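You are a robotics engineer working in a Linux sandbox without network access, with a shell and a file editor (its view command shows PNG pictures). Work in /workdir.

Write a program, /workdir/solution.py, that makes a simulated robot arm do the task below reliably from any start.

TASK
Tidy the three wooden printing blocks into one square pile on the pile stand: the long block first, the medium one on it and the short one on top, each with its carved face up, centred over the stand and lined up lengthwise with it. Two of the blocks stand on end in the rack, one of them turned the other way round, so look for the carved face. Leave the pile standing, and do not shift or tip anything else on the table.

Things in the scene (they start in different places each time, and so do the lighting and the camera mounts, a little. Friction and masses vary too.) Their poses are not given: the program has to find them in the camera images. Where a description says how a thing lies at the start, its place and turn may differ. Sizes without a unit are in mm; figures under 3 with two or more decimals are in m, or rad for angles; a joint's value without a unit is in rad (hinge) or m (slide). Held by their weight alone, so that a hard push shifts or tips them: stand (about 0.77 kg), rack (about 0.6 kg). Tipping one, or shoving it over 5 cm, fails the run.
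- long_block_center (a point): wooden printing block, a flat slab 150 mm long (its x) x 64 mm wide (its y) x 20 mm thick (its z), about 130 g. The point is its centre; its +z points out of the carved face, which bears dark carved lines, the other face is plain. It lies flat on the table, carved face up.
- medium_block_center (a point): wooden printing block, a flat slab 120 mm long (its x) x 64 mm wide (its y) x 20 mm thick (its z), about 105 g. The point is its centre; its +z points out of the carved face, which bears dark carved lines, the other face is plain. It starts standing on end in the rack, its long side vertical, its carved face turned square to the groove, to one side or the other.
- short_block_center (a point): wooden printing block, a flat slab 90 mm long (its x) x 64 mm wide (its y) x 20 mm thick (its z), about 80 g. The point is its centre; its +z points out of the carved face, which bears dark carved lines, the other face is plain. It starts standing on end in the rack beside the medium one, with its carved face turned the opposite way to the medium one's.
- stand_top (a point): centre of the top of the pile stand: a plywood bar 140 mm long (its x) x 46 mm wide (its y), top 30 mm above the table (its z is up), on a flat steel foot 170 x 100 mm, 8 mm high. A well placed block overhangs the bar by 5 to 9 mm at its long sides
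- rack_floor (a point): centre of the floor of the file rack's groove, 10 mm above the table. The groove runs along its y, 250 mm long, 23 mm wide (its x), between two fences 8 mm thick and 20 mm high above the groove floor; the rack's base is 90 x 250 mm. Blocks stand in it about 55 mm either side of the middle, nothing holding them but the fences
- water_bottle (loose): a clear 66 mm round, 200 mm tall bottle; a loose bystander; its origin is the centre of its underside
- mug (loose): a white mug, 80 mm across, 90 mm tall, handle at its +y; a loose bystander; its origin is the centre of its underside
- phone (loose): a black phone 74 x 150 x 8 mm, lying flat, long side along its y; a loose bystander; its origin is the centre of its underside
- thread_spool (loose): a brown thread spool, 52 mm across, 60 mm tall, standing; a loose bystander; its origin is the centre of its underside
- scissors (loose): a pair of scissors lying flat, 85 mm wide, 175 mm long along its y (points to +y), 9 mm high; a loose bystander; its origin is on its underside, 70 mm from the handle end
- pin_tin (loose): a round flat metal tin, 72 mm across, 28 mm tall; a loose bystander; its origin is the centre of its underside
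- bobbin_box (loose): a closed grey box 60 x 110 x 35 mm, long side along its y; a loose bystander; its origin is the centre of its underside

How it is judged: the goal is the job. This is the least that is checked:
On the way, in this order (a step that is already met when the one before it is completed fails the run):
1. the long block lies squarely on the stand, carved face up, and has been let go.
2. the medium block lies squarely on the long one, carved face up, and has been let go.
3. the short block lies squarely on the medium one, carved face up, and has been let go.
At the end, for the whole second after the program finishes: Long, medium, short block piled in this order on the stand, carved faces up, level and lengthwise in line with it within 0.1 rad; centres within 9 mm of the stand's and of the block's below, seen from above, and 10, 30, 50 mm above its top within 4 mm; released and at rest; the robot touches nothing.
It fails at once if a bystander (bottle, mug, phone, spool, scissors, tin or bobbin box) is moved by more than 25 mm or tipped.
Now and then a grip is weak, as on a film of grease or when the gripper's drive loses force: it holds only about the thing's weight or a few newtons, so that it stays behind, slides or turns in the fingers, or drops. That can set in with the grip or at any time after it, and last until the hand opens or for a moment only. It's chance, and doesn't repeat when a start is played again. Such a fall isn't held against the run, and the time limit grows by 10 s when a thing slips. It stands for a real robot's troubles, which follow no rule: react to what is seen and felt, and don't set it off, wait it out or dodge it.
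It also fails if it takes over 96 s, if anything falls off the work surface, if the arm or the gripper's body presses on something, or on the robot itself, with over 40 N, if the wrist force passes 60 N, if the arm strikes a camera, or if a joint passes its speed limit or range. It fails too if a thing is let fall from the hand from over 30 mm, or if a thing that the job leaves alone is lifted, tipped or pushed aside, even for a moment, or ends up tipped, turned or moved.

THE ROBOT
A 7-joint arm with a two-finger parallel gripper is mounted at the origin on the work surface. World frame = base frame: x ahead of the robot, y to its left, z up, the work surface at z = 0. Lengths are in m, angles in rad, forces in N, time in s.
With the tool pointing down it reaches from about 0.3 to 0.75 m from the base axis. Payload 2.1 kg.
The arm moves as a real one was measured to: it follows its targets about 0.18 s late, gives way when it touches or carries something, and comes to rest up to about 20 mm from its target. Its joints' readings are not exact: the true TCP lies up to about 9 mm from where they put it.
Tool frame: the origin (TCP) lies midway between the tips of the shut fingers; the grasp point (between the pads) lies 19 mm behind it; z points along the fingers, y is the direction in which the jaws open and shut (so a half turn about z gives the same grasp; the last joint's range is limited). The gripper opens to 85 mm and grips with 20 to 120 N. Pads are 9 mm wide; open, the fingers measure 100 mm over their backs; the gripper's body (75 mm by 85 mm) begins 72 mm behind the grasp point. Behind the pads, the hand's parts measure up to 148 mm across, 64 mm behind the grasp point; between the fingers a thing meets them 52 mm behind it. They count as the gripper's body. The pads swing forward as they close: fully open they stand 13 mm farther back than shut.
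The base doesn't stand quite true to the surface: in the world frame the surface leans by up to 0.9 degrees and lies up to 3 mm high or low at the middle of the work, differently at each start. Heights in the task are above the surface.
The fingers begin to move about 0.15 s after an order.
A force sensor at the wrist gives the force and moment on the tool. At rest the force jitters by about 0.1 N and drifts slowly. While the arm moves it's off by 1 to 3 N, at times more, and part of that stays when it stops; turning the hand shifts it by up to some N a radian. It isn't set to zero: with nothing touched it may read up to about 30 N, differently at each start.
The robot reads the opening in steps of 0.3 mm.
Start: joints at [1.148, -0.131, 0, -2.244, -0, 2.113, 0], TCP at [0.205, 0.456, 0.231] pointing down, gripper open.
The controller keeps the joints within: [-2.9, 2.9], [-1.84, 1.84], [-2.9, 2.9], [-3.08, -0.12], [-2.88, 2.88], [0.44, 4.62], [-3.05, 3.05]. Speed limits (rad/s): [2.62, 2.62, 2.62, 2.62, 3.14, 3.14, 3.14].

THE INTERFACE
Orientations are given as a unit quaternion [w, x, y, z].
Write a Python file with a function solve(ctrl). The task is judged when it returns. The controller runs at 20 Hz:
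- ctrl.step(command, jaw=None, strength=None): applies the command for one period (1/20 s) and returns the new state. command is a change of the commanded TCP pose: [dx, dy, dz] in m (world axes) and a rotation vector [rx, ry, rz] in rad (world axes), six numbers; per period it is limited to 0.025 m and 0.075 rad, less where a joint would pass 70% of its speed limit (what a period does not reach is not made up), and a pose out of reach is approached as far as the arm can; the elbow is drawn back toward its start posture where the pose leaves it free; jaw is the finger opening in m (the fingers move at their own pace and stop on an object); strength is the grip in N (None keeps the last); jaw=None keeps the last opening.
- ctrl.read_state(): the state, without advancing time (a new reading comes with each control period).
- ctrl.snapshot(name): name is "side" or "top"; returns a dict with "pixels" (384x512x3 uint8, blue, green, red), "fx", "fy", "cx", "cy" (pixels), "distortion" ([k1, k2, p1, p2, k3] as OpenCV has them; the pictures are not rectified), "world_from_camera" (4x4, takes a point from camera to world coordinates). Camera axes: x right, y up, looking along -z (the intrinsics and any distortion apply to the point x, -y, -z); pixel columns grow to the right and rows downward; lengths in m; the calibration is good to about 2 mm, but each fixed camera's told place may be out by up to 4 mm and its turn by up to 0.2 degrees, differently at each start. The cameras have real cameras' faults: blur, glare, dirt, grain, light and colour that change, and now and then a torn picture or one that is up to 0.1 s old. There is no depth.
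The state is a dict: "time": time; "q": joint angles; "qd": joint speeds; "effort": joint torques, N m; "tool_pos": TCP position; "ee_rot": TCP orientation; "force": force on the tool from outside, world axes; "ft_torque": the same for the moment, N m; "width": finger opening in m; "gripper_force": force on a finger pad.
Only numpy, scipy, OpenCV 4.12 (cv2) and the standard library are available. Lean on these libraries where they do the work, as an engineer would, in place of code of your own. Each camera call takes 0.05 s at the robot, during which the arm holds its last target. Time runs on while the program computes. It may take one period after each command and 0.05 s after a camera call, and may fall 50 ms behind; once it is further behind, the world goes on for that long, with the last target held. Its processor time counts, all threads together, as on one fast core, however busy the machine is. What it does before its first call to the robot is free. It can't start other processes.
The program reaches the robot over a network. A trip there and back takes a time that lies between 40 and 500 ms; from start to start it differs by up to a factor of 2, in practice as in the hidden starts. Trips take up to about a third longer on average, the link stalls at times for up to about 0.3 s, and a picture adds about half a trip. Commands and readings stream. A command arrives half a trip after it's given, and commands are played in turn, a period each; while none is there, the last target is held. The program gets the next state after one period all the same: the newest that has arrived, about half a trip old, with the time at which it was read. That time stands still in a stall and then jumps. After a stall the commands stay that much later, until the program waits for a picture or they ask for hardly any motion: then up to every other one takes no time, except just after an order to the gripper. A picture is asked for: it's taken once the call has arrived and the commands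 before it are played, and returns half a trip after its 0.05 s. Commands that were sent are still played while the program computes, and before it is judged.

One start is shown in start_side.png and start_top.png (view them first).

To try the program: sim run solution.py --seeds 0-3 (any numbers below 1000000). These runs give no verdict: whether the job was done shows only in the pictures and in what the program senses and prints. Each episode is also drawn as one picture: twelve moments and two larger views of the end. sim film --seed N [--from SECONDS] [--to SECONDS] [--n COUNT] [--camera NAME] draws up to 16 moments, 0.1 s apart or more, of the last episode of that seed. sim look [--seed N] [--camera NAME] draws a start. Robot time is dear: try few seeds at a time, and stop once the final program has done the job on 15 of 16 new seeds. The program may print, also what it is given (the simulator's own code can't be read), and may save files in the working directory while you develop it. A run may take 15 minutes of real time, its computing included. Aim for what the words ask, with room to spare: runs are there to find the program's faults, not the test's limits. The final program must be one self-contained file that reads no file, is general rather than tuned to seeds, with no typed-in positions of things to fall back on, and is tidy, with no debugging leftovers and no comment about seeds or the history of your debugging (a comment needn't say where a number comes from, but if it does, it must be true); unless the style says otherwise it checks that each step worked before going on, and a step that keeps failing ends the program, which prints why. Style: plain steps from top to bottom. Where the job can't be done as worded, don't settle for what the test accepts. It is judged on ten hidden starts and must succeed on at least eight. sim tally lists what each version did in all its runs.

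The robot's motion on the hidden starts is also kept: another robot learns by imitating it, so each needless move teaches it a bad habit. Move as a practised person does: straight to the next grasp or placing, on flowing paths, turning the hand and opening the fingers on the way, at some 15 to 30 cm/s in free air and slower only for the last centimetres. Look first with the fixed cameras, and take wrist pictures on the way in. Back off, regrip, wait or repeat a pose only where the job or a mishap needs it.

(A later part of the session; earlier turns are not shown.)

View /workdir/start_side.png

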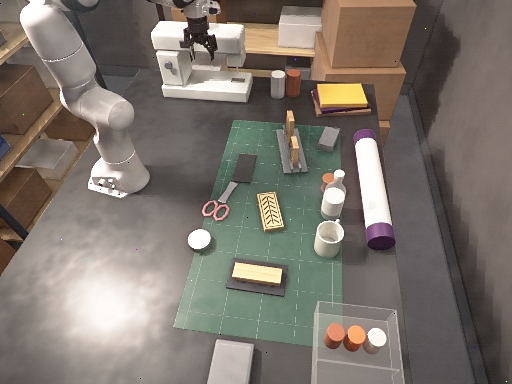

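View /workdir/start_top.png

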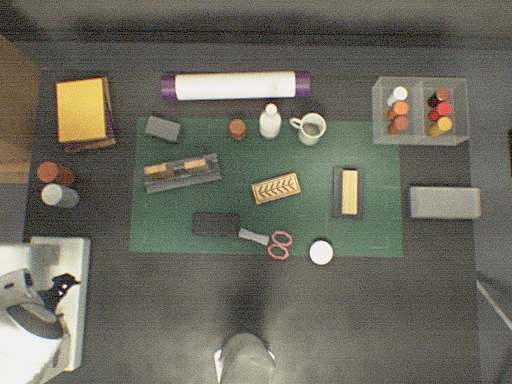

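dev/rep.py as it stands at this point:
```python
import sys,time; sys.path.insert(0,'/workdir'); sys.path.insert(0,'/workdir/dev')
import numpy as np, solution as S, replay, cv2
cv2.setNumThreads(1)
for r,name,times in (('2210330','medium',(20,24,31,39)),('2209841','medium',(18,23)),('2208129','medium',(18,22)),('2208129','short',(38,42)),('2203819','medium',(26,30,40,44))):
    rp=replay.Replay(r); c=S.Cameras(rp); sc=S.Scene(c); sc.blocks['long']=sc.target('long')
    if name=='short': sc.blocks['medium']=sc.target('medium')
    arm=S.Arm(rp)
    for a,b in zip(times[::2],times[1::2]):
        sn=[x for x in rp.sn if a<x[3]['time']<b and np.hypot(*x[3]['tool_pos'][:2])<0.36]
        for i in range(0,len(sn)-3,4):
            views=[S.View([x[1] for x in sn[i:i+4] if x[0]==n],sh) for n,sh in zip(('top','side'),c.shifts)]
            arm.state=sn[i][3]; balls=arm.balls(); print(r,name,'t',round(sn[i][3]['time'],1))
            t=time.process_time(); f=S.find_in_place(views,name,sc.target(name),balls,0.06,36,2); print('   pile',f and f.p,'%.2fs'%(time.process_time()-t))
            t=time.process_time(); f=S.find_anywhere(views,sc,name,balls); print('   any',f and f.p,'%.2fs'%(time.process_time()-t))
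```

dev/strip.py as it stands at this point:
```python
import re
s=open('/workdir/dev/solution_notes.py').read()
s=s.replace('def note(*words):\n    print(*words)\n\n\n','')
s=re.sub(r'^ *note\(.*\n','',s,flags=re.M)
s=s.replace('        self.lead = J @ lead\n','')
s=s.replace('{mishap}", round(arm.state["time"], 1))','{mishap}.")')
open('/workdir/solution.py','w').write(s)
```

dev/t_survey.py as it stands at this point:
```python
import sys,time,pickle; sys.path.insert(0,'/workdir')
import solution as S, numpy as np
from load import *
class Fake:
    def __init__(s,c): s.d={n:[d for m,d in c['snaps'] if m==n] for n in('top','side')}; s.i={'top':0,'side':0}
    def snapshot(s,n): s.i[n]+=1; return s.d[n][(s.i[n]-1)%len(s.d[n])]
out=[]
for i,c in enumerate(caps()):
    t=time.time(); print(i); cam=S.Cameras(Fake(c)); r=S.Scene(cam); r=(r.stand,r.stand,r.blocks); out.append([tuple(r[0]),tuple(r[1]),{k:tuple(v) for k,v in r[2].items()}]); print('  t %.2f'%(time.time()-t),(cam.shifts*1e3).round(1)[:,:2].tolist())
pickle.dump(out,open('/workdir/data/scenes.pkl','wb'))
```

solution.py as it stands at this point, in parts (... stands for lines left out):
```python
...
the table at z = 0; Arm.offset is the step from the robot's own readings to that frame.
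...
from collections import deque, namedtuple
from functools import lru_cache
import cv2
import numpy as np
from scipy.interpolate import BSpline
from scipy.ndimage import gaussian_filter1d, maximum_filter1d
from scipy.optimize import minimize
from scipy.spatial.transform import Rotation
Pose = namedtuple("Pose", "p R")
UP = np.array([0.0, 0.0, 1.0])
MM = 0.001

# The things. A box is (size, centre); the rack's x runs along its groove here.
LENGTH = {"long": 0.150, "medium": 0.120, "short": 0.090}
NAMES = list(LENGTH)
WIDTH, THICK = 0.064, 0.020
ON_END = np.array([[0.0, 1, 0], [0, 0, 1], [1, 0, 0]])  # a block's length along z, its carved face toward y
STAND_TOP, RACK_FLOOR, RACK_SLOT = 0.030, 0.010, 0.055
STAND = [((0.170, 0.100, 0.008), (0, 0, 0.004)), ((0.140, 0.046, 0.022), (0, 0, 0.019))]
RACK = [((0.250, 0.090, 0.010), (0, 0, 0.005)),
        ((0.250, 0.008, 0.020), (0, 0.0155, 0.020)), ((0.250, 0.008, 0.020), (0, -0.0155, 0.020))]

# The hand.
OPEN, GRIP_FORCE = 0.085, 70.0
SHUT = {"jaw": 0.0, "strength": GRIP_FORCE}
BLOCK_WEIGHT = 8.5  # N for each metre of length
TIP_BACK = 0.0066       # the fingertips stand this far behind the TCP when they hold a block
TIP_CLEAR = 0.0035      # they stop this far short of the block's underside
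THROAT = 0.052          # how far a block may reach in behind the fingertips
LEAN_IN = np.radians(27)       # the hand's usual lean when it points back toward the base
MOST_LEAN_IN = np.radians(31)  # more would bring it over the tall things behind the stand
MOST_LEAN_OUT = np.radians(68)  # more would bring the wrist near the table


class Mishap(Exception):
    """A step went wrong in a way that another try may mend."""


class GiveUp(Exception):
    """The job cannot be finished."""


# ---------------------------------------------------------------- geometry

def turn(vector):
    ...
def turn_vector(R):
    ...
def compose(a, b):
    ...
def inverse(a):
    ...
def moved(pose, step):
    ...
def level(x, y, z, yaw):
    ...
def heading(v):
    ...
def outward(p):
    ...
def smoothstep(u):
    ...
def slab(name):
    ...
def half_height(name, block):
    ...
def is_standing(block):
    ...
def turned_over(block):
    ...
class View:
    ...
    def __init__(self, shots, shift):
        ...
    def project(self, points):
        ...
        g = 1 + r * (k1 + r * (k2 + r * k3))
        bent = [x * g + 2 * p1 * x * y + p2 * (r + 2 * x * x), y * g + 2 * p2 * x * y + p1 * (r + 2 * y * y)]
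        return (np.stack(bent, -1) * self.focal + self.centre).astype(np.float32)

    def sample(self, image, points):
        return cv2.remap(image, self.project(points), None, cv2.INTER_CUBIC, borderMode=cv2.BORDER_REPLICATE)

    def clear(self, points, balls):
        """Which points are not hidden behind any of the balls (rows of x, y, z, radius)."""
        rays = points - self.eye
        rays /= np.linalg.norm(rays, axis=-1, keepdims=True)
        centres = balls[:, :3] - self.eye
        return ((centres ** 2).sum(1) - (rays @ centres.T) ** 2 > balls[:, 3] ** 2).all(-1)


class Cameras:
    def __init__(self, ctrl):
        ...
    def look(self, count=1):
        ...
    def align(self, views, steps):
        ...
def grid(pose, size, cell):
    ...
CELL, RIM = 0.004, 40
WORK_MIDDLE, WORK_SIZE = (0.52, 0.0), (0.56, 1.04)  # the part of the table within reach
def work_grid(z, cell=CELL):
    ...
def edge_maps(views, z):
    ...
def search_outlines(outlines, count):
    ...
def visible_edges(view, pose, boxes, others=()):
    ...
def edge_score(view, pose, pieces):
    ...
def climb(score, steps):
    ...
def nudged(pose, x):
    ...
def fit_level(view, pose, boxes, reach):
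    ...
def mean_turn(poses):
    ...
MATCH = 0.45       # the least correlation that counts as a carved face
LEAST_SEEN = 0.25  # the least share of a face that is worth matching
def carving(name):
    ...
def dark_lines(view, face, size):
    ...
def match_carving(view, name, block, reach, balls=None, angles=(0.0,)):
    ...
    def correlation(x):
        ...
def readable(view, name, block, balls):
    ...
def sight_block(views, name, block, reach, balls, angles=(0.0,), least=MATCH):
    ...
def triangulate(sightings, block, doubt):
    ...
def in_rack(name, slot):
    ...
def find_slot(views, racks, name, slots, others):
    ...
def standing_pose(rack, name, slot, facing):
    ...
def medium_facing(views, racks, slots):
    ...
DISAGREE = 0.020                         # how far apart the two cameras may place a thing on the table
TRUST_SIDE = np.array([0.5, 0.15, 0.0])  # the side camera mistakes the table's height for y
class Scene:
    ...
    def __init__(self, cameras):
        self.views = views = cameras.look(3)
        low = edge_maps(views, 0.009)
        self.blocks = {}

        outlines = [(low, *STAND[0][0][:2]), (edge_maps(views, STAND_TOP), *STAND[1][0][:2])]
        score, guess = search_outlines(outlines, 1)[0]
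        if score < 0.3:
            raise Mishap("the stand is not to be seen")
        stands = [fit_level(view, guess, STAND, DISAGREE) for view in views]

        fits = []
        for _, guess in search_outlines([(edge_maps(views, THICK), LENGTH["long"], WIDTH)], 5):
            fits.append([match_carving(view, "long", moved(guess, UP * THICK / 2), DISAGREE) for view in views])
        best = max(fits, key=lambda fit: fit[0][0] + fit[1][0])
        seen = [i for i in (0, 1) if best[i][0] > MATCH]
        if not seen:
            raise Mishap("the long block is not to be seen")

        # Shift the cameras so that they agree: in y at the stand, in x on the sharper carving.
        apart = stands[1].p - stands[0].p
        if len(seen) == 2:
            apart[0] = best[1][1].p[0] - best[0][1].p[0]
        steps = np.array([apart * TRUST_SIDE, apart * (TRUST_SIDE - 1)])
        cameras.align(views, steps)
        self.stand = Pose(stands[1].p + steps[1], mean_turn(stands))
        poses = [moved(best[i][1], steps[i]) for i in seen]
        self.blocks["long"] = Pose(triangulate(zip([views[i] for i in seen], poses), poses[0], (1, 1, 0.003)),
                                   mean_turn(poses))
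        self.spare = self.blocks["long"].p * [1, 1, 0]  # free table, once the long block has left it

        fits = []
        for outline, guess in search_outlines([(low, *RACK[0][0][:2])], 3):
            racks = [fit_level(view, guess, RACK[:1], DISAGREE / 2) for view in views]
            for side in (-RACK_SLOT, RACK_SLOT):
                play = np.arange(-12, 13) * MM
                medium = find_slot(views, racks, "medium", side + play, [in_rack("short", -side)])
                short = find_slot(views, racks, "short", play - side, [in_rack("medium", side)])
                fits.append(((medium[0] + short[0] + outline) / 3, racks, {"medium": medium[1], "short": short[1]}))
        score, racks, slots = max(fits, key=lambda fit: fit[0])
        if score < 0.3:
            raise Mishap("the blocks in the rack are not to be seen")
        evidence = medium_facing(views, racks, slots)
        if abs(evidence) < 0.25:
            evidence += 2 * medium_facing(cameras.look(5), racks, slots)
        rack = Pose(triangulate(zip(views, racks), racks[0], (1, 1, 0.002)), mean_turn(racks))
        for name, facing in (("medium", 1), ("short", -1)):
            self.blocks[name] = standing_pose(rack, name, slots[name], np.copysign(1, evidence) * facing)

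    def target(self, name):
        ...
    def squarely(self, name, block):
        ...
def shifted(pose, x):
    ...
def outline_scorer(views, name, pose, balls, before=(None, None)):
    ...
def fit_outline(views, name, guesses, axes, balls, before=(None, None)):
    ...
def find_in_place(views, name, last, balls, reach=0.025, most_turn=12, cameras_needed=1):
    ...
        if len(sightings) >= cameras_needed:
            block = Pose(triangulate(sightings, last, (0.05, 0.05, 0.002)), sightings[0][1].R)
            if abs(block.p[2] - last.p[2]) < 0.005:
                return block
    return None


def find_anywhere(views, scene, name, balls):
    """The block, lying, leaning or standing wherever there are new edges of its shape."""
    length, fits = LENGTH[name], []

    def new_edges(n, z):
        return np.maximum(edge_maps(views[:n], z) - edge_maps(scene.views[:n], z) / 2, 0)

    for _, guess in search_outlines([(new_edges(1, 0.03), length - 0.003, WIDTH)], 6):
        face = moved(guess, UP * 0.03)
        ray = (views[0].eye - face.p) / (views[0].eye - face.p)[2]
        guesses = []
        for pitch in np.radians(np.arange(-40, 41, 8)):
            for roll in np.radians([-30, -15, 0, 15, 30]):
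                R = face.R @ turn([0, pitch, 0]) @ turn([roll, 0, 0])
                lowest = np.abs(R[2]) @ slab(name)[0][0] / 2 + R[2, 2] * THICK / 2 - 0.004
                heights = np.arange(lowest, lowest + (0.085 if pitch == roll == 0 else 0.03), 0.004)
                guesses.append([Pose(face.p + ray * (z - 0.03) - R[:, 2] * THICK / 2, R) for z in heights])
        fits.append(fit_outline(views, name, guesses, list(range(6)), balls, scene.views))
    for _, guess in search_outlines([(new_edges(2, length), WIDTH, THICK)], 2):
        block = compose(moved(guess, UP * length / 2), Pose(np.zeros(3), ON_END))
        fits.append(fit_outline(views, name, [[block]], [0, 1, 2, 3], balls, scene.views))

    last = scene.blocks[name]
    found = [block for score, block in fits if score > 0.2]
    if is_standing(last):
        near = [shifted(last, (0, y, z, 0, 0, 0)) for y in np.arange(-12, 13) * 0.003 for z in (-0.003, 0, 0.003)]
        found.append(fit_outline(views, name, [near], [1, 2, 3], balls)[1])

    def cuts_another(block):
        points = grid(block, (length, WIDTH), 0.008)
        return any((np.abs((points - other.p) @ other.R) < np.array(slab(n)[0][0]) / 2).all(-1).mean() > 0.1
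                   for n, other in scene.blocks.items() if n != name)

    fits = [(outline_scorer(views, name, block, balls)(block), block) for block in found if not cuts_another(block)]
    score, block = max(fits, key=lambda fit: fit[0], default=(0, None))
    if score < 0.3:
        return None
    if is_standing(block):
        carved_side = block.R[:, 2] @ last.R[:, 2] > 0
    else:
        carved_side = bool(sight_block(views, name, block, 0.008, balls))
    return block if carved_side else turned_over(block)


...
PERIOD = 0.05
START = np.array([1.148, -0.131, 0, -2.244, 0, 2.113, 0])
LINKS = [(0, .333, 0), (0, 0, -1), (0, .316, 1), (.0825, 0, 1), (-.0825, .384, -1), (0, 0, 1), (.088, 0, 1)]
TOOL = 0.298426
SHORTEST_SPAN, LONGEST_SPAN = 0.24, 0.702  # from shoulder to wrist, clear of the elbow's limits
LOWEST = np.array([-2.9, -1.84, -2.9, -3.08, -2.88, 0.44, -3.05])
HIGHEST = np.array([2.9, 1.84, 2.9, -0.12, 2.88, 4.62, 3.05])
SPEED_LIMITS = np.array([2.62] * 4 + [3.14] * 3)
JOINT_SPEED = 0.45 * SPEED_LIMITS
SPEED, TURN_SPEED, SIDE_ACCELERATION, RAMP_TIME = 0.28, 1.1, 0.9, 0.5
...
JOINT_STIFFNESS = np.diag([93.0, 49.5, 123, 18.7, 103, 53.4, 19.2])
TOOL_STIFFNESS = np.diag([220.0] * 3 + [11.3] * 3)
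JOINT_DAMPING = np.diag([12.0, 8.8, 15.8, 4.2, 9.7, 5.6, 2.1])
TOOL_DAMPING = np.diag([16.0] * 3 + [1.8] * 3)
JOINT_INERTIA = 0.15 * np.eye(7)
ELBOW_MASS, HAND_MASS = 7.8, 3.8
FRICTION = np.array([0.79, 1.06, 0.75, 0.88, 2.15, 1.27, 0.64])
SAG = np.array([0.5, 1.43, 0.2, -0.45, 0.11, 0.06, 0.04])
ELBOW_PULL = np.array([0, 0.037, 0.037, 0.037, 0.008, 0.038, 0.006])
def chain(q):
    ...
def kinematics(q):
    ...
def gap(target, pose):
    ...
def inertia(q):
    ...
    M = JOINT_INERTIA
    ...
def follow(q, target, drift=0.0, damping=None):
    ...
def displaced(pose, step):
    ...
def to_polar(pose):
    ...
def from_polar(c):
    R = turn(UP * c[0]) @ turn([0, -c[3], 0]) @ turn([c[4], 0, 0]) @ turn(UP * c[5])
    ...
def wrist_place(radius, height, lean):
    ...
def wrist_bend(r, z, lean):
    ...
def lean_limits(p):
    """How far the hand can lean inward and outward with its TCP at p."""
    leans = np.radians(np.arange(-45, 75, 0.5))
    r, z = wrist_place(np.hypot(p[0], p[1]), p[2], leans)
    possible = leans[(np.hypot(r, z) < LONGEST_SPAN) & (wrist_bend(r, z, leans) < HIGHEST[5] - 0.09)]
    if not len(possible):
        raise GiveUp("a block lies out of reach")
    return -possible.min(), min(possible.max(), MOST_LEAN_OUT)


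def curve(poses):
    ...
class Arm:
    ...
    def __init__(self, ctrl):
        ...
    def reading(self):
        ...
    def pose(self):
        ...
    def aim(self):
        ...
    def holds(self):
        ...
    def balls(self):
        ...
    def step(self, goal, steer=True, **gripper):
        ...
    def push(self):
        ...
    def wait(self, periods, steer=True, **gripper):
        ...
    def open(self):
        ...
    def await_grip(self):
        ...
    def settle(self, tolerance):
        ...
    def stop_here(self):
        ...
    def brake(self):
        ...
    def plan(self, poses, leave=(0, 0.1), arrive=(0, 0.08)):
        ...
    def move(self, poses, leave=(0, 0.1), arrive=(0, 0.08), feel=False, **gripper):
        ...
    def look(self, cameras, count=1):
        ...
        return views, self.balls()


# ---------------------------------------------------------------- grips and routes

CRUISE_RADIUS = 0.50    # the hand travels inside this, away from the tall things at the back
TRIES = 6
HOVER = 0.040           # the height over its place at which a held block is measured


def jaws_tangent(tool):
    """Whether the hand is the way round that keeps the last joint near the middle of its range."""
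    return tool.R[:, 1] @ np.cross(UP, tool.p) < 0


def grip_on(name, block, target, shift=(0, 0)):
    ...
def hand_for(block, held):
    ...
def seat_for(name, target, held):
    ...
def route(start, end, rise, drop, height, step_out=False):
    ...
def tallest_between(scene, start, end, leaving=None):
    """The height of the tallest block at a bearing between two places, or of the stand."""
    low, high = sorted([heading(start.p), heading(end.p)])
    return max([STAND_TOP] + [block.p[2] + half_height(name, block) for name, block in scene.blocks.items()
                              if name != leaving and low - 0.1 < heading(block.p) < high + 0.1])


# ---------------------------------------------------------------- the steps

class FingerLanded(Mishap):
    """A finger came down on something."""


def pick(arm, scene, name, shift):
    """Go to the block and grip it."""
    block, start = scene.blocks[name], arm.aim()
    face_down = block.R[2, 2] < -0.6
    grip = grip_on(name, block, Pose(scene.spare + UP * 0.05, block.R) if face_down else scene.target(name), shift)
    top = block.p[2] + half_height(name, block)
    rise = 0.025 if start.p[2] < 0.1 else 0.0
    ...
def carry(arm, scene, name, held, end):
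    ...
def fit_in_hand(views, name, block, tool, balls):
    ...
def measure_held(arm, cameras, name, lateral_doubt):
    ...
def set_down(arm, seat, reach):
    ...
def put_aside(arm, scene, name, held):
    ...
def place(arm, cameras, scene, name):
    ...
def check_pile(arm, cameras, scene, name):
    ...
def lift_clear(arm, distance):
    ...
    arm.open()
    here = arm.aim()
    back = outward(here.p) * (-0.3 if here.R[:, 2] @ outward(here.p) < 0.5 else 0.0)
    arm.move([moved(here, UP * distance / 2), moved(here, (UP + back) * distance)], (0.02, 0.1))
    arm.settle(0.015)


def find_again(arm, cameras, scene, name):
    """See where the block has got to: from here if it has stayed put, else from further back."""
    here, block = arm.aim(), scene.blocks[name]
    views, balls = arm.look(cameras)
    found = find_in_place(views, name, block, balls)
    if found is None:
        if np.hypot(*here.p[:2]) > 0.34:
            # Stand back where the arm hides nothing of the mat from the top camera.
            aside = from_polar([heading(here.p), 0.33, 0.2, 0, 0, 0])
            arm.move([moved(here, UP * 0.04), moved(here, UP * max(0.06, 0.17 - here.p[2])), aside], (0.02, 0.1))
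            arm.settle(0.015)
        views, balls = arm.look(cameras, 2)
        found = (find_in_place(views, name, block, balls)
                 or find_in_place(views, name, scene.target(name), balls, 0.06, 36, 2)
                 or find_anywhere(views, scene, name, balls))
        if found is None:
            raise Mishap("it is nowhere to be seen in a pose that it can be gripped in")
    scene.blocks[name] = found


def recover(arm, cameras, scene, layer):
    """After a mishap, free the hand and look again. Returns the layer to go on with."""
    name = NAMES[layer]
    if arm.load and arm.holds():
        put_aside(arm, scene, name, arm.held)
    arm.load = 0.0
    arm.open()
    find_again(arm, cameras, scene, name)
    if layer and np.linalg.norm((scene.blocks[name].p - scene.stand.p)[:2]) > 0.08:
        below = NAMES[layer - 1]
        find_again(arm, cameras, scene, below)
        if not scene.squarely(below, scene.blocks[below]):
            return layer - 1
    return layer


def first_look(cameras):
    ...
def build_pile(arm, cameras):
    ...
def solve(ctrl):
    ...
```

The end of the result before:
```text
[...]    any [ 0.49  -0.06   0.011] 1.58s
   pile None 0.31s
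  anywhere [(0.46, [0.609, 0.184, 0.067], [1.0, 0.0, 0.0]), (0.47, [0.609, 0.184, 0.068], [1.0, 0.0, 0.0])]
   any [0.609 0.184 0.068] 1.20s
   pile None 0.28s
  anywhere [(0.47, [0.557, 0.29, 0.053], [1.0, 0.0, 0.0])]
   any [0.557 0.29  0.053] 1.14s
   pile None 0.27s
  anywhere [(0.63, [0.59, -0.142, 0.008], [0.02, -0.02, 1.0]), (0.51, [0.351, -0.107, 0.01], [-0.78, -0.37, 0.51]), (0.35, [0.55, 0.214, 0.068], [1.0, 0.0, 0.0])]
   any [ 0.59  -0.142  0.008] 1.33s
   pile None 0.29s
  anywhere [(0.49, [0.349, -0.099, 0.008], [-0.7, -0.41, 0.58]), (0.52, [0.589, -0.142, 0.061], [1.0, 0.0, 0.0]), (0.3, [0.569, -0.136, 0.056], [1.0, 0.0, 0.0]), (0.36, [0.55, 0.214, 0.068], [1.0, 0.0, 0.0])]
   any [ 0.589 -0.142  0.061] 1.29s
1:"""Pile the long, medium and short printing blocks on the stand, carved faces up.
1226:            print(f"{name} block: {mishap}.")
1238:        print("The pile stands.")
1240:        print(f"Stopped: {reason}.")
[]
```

```bash
cd /workdir && cp dev/solution_notes.py solution.py && python3 - <<'E'
s=open('solution.py').read()
old=s[s.index('    def cuts_another'):s.index('    note("  anywhere"')]
new='''    fits = [(outline_scorer(views, name, block, balls)(block), block) for block in found
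            if plausible(views, scene, name, block)]
'''
s=s.replace(old,new)
s=s.replace('''def find_anywhere(''','''def plausible(views, scene, name, block):
    """Whether the pose is above the table, clear of the other blocks, and shows the colour of wood."""
    points = grid(block, (LENGTH[name] - 0.008, WIDTH - 0.008), 0.008)
    for other, pose in scene.blocks.items():
        inside = (np.abs((points - pose.p) @ pose.R) < np.array(slab(other)[0][0]) / 2).all(-1)
        if other != name and inside.mean() > 0.1:
            return False
    wooden = max((view.warmth(points) > wood / 2).mean() for view, wood in zip(views, scene.wood))
    note("    wooden", block.p.round(3), round(wooden, 2), np.round(scene.wood, 2))
    return wooden > 0.7 and block.p[2] > half_height(name, block) - 0.01


def find_anywhere(''')
s=s.replace('''    def clear(self, points, balls):''','''    def warmth(self, points):
        """Red against blue at the points, as a share of their brightness."""
        colour = self.sample(self.colour, points)
        return colour[..., 1] / (colour[..., 0] + 10)

    def clear(self, points, balls):''')
s=s.replace('''has left it
''','''has left it
        self.wood = [np.median(view.warmth(grid(self.blocks["long"], (0.1, 0.04), 0.004))) for view in views]
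''')
open('solution.py','w').write(s)
E
OMP_NUM_THREADS=1 python3 dev/rep.py | grep -E "any |pile|wooden" | cut -c1-260
```

```text
   pile None 0.29s
    wooden [0.509 0.008 0.012] 1.0 [0.13 0.04]
    wooden [0.532 0.005 0.012] 0.9 [0.13 0.04]
    wooden [0.502 0.248 0.07 ] 0.31 [0.13 0.04]
   any [0.509 0.008 0.012] 1.45s
   pile [ 0.519 -0.068  0.06 ] 0.32s
    wooden [ 0.518 -0.066  0.058] 1.0 [0.13 0.04]
    wooden [0.502 0.258 0.07 ] 0.34 [0.13 0.04]
   any [ 0.518 -0.066  0.058] 1.17s
   pile [ 0.519 -0.068  0.06 ] 0.29s
    wooden [ 0.518 -0.066  0.057] 1.0 [0.13 0.04]
    wooden [ 0.304 -0.067  0.045] 0.99 [0.13 0.04]
    wooden [0.502 0.248 0.07 ] 0.34 [0.13 0.04]
   any [ 0.518 -0.066  0.057] 1.11s
   pile [ 0.519 -0.068  0.06 ] 0.30s
    wooden [ 0.518 -0.066  0.057] 1.0 [0.13 0.04]
    wooden [ 0.306 -0.07   0.044] 0.98 [0.13 0.04]
    wooden [0.502 0.249 0.07 ] 0.31 [0.13 0.04]
   any [ 0.518 -0.066  0.057] 1.18s
   pile [ 0.519 -0.068  0.06 ] 0.29s
    wooden [ 0.518 -0.066  0.057] 1.0 [0.13 0.04]
    wooden [ 0.305 -0.069  0.043] 0.98 [0.13 0.04]
    wooden [0.5   0.252 0.07 ] 0.26 [0.13 0.04]
   any [ 0.305 -0.069  0.043] 1.13s
   pile None 0.27s
    wooden [ 0.49  -0.06   0.011] 1.0 [0.19 0.18]
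    wooden [ 0.49  -0.06   0.011] 1.0 [0.19 0.18]
    wooden [ 0.441 -0.075  0.01 ] 0.64 [0.19 0.18]
    wooden [ 0.467 -0.159  0.064] 0.43 [0.19 0.18]
    wooden [0.243 0.015 0.101] 0.11 [0.19 0.18]
    wooden [0.562 0.153 0.069] 0.67 [0.19 0.18]
   any [ 0.49  -0.06   0.011] 1.48s
   pile None 0.29s
    wooden [0.609 0.184 0.067] 1.0 [0.21 0.13]
    wooden [0.609 0.184 0.068] 1.0 [0.21 0.13]
   any [0.609 0.184 0.068] 1.14s
   pile None 0.27s
    wooden [0.557 0.29  0.053] 1.0 [0.21 0.13]
   any [0.557 0.29  0.053] 1.18s
   pile None 0.29s
    wooden [ 0.59  -0.142  0.008] 1.0 [0.18 0.14]
    wooden [ 0.351 -0.107  0.01 ] 0.29 [0.18 0.14]
    wooden [0.55  0.214 0.068] 0.36 [0.18 0.14]
   any [ 0.59  -0.142  0.008] 1.43s
   pile None 0.29s
    wooden [ 0.349 -0.099  0.008] 0.6 [0.18 0.14]
    wooden [ 0.589 -0.142  0.061] 1.0 [0.18 0.14]
    wooden [ 0.569 -0.136  0.056] 0.61 [0.18 0.14]
    wooden [0.55  0.214 0.068] 0.41 [0.18 0.14]
   any [ 0.589 -0.142  0.061] 1.29s
```

```bash
cd /workdir && python3 - <<'E'
s=open('solution.py').read()
old=s[s.index('    wooden = max('):s.index('def find_anywhere(')]
new='''    seen = top.clear(points, balls)
    wooden = seen & (top.warmth(points) > scene.wood / 2)
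    note("    wooden", block.p.round(3), seen.mean().round(2), wooden.mean().round(2))
    return wooden.mean() > max(0.7 * seen.mean(), 0.2) and block.p[2] > half_height(name, block) - 0.01


'''
s=s.replace(old,new).replace("def plausible(views, scene, name, block):","def plausible(top, scene, name, block, balls):").replace("plausible(views, scene, name, block)]","plausible(views[0], scene, name, block, balls)]")
s=s.replace('''[np.median(view.warmth(grid(self.blocks["long"], (0.1, 0.04), 0.004))) for view in views]''','''np.median(views[0].warmth(grid(self.blocks["long"], (0.1, 0.04), 0.004)))''')
open('solution.py','w').write(s)
E
OMP_NUM_THREADS=1 python3 dev/rep.py | grep -E "any |wooden" | cut -c1-260
```

```text
    wooden [0.509 0.008 0.012] 1.0 1.0
    wooden [0.532 0.005 0.012] 1.0 0.86
    wooden [0.502 0.248 0.07 ] 1.0 0.0
   any [0.509 0.008 0.012] 1.42s
    wooden [ 0.518 -0.066  0.058] 1.0 1.0
    wooden [0.502 0.258 0.07 ] 1.0 0.0
   any [ 0.518 -0.066  0.058] 1.17s
    wooden [ 0.518 -0.066  0.057] 1.0 1.0
    wooden [ 0.304 -0.067  0.045] 0.0 0.0
    wooden [0.502 0.248 0.07 ] 1.0 0.0
   any [ 0.518 -0.066  0.057] 1.16s
    wooden [ 0.518 -0.066  0.057] 1.0 1.0
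    wooden [ 0.306 -0.07   0.044] 0.0 0.0
    wooden [0.502 0.249 0.07 ] 1.0 0.0
   any [ 0.518 -0.066  0.057] 1.23s
    wooden [ 0.518 -0.066  0.057] 1.0 1.0
    wooden [ 0.305 -0.069  0.043] 0.0 0.0
    wooden [0.5   0.252 0.07 ] 1.0 0.0
   any [ 0.518 -0.066  0.057] 1.27s
    wooden [ 0.49  -0.06   0.011] 1.0 1.0
    wooden [ 0.49  -0.06   0.011] 1.0 1.0
    wooden [ 0.441 -0.075  0.01 ] 1.0 0.64
    wooden [ 0.467 -0.159  0.064] 1.0 0.0
    wooden [0.243 0.015 0.101] 0.55 0.0
    wooden [0.562 0.153 0.069] 1.0 0.0
   any [ 0.49  -0.06   0.011] 1.67s
    wooden [0.609 0.184 0.067] 1.0 1.0
    wooden [0.609 0.184 0.068] 1.0 1.0
   any [0.609 0.184 0.068] 1.23s
    wooden [0.557 0.29  0.053] 1.0 0.99
   any [0.557 0.29  0.053] 1.25s
    wooden [ 0.59  -0.142  0.008] 1.0 1.0
    wooden [ 0.351 -0.107  0.01 ] 0.0 0.0
    wooden [0.55  0.214 0.068] 1.0 0.0
   any [ 0.59  -0.142  0.008] 1.44s
    wooden [ 0.349 -0.099  0.008] 0.0 0.0
    wooden [ 0.589 -0.142  0.061] 1.0 1.0
    wooden [ 0.569 -0.136  0.056] 1.0 0.61
    wooden [0.55  0.214 0.068] 1.0 0.0
   any [ 0.589 -0.142  0.061] 1.34s
```

```bash
cd /workdir && python3 - <<'E'
s=open('solution.py').read()
old=s[s.index('def find_again'):s.index('def recover')]
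new='''def stand_back(arm, bearing):
    """Bring the hand up and close to the base, where the arm hides little from the top camera."""
    here, aside = arm.aim(), from_polar([bearing, 0.33, 0.2, 0, 0, 0])
    if np.linalg.norm(aside.p - here.p) > 0.02:
        rises = (0.04, max(0.06, 0.17 - here.p[2])) if here.p[2] < 0.18 else ()
        arm.move([moved(here, UP * rise) for rise in rises] + [aside], (0.02, 0.1))
        arm.settle(0.015)


def find_again(arm, cameras, scene, name):
    """See where the block has got to: from here if it has stayed put, else from further back."""
    bearing, block = heading(arm.aim().p), scene.blocks[name]
    views, balls = arm.look(cameras)
    found = find_in_place(views, name, block, balls)
    for swing in (0.0, np.copysign(0.7, -bearing)):
        if found:
            break
        stand_back(arm, bearing + swing)
        views, balls = arm.look(cameras, 2)
        found = (find_in_place(views, name, block, balls)
                 or find_in_place(views, name, scene.target(name), balls, 0.06, 36, 2)
                 or find_anywhere(views, scene, name, balls))
    if not found:
        raise Mishap("it is nowhere to be seen in a pose that it can be gripped in")
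    scene.blocks[name] = found
    note("  found", found.p.round(3), found.R[2].round(2))


'''
s=s.replace(old,new)
s=s.replace('''SHUT = {"jaw": 0.0, "strength": GRIP_FORCE}
BLOCK_WEIGHT = 8.5  # N for each metre of length
TIP_BACK = 0.0066       # the fingertips stand this far behind the TCP when they hold a block
TIP_CLEAR = 0.0035      # they stop this far short of the block's underside
THROAT = 0.052          # how far a block may reach in behind the fingertips
LEAN_IN = np.radians(27)       # the hand's usual lean when it points back toward the base
MOST_LEAN_IN = np.radians(31)  # more''','''SHUT = {"jaw": 0.0, "strength": GRIP_FORCE}
TIP_BACK = 0.0066               # the fingertips stand this far behind the TCP when they hold a block
TIP_CLEAR = 0.0035              # they stop this far short of the block's underside
THROAT = 0.052                  # how far a block may reach in behind the fingertips
LEAN_IN = np.radians(27)        # the hand's usual lean when it points back toward the base
MOST_LEAN_IN = np.radians(31)   # more''')
s=s.replace("WIDTH, THICK = 0.064, 0.020\n","WIDTH, THICK = 0.064, 0.020\nBLOCK_WEIGHT = 8.5  # N for each metre of length\n")
s=s.replace('''TRIES = 6
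HOVER = 0.040           # the height over its place at which a held block is measured
''','''HOVER = 0.040           # the height over its place at which a held block is measured
''')
s=s.replace('''class FingerLanded(Mishap):
    """A finger came down on something."""


def pick''','''TRIES = 6


def pick''').replace('''class GiveUp(''','''class FingerLanded(Mishap):
    """A finger came down on something."""


class GiveUp(''')
s=s.replace("----- the steps\n\nTRIES","----- the steps\n\nTRIES")
s=s.replace("LONGEST_SPAN) & (","LONGEST_SPAN) & (")
open('solution.py','w').write(s)
E
cp solution.py dev/solution_notes.py; python3 dev/strip.py; grep -n "note\|print" solution.py; awk 'length>120{print FILENAME": "FNR}' solution.py; python3 -c "import solution"; sed -n '/^def build_pile/,$p' solution.py; sim run solution.py --seeds 100-103
```

```text
1:"""Pile the long, medium and short printing blocks on the stand, carved faces up.
1249:            print(f"{name} block: {mishap}.")
1261:        print("The pile stands.")
1263:        print(f"Stopped: {reason}.")
def build_pile(arm, cameras):
    scene = first_look(cameras)
    # Where a finger meets something, the next grip is shifted along the block and across it.
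    shifts = deque([(0, 0), (0.2, 0.006), (-0.2, -0.006)])
    layer, failures, in_trouble = 0, dict.fromkeys(NAMES, 0), False
    while layer < len(NAMES):
        try:
            if in_trouble:
                layer, in_trouble = recover(arm, cameras, scene, layer), False
            name = NAMES[layer]
            if not scene.squarely(name, scene.blocks[name]):
                pick(arm, scene, name, shifts[0])
                if scene.blocks[name].R[2, 2] < -0.6:
                    raise Mishap("it lies face down and must be stood on end first")
                place(arm, cameras, scene, name)
            if name == NAMES[-1]:
                lift_clear(arm, 0.07)
                check_pile(arm, cameras, scene, name)
            layer += 1
            shifts = deque(sorted(shifts, key=lambda shift: abs(shift[0])))
        except Mishap as mishap:
            name, in_trouble = NAMES[layer], True
            print(f"{name} block: {mishap}.")
            failures[name] += 1
            if failures[name] >= TRIES:
                raise GiveUp(f"the {name} block went wrong {TRIES} times") from mishap
            if isinstance(mishap, FingerLanded):
                shifts.rotate(-1)


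def solve(ctrl):
    cv2.setNumThreads(1)
    try:
        build_pile(Arm(ctrl), Cameras(ctrl))
        print("The pile stands.")
    except GiveUp as reason:
        print(f"Stopped: {reason}.")
seed 100: ran (32.16 s, 0.72 s of it while the program computed)
  peaks (forces smoothed over 0.04 s; joint_speed as a share of its limit): {'wrist_N': 15.27, 'joint_speed': 0.53}
  printed:
    The pile stands.
seed 101: ran (33.93 s, 0.71 s of it while the program computed)
  peaks (forces smoothed over 0.04 s; joint_speed as a share of its limit): {'wrist_N': 16.37, 'joint_speed': 0.55}
  printed:
    The pile stands.
seed 102: ran (31.23 s, 0.72 s of it while the program computed)
  peaks (forces smoothed over 0.04 s; joint_speed as a share of its limit): {'wrist_N': 13.95, 'joint_speed': 0.6}
  printed:
    The pile stands.
seed 103: ran (31.69 s, 0.67 s of it while the program computed)
  peaks (forces smoothed over 0.04 s; joint_speed as a share of its limit): {'wrist_N': 13.63, 'joint_speed': 0.54}
  printed:
    The pile stands.
seed 100 drawn, picture: /workdir/pics/film_40_100.png
seed 101 drawn, picture: /workdir/pics/film_40_101.png
seed 102 drawn, picture: /workdir/pics/film_40_102.png
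seed 103 drawn, picture: /workdir/pics/film_40_103.png
4 run
```

```bash
cd /workdir && cat > dev/ends.py <<'E'
import sys,glob,os,cv2,numpy as np
ims=[]
for s in sys.argv[1:]:
    f=sorted(glob.glob(f'/workdir/pics/film_*_{s}.png'),key=os.path.getmtime)[-1]; im=cv2.imread(f)
    first=cv2.resize(im[:225,:300],(600,450),interpolation=cv2.INTER_CUBIC)
    row=np.hstack([first[110:430,170:500],im[675+110:675+430,770:1100],im[675+40:675+360,130:500]])
    row=cv2.resize(row,None,fx=1.4,fy=1.4,interpolation=cv2.INTER_CUBIC); cv2.putText(row,s,(5,25),0,.9,(0,255,255),2); ims.append(row)
cv2.imwrite('/workdir/pics/ends.png',np.vstack(ims))
E
python3 dev/ends.py 100 101 102 103; sim tally | tail -3
```

View /workdir/pics/ends.png

```text
version 10, dev/f_drop.py: 1 runs, on seeds 25; peak wrist force 15 N, highest fall 64 mm, largest shift of a thing to be left alone 2 mm
version 11, dev/f_pivot.py: 1 runs, on seeds 26; peak wrist force 13 N, highest fall 114 mm, largest shift of a thing to be left alone 1 mm
version 12, solution.py as it stands: 4 runs, on seeds 100-103; peak wrist force 16 N, highest fall 2 mm, largest shift of a thing to be left alone 2 mm
```

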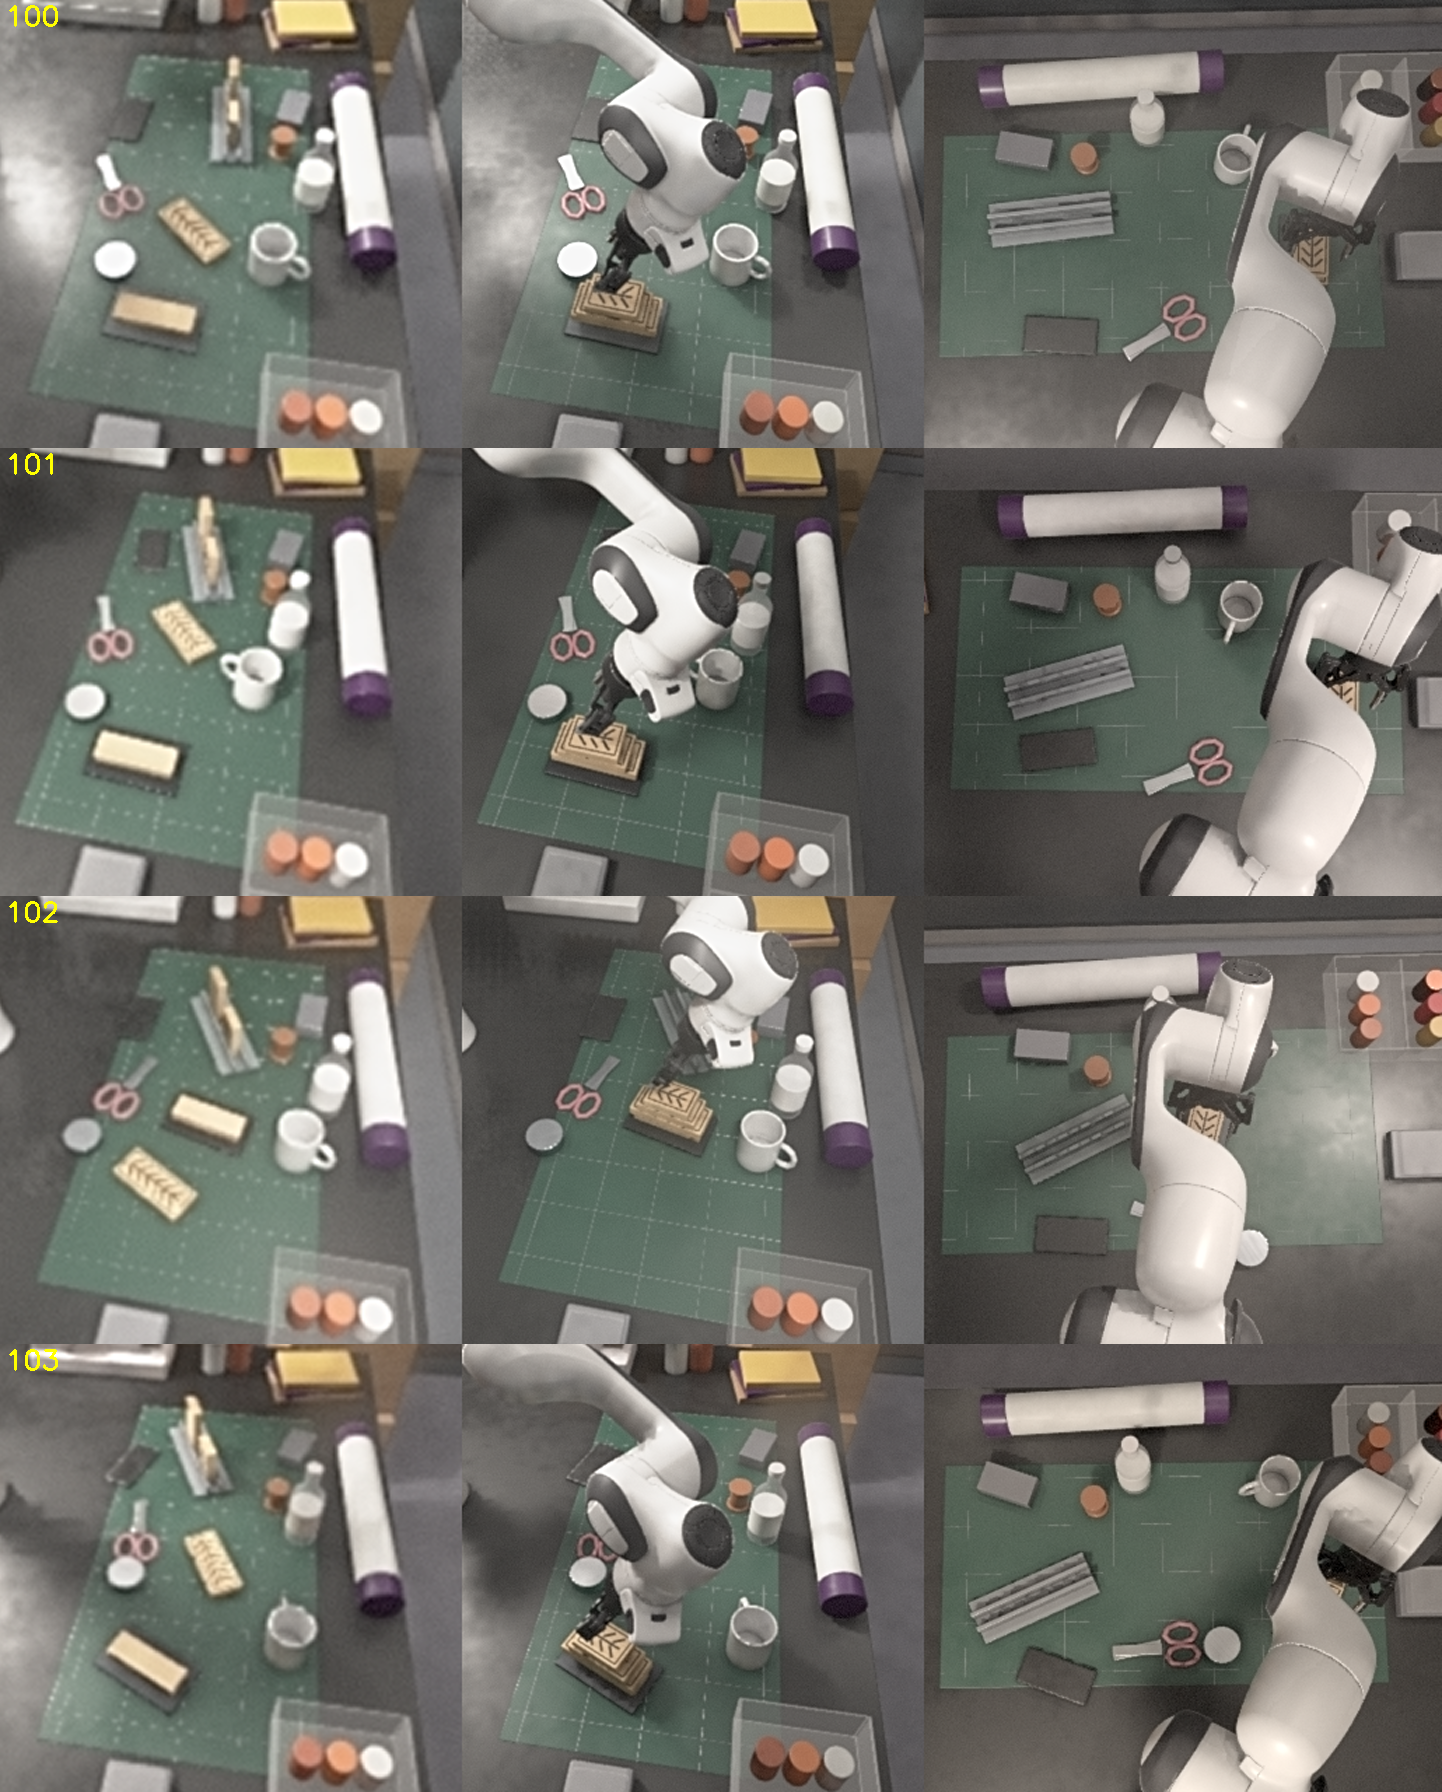

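```bash
cd /workdir && sim run solution.py --seeds 104-107 | grep -v drawn; python3 dev/ends.py 104 105 106 107; sim tally | tail -1
```

View /workdir/pics/ends.png

```text
seed 104: ran (28.88 s, 0.7 s of it while the program computed)
  peaks (forces smoothed over 0.04 s; joint_speed as a share of its limit): {'wrist_N': 15.3, 'joint_speed': 0.46}
  printed:
    The pile stands.
seed 105: ran (32.96 s, 0.7 s of it while the program computed)
  peaks (forces smoothed over 0.04 s; joint_speed as a share of its limit): {'wrist_N': 15.2, 'joint_speed': 0.47}
  printed:
    The pile stands.
seed 106: ran (34.19 s, 0.72 s of it while the program computed)
  peaks (forces smoothed over 0.04 s; joint_speed as a share of its limit): {'wrist_N': 15.6, 'joint_speed': 0.59}
  printed:
    The pile stands.
seed 107: ran (31.42 s, 0.72 s of it while the program computed)
  peaks (forces smoothed over 0.04 s; joint_speed as a share of its limit): {'wrist_N': 20.37, 'joint_speed': 0.46}
  printed:
    The pile stands.
4 run
version 12, solution.py as it stands: 8 runs, on seeds 100-107; peak wrist force 20 N, highest fall 2 mm, largest shift of a thing to be left alone 2 mm
```

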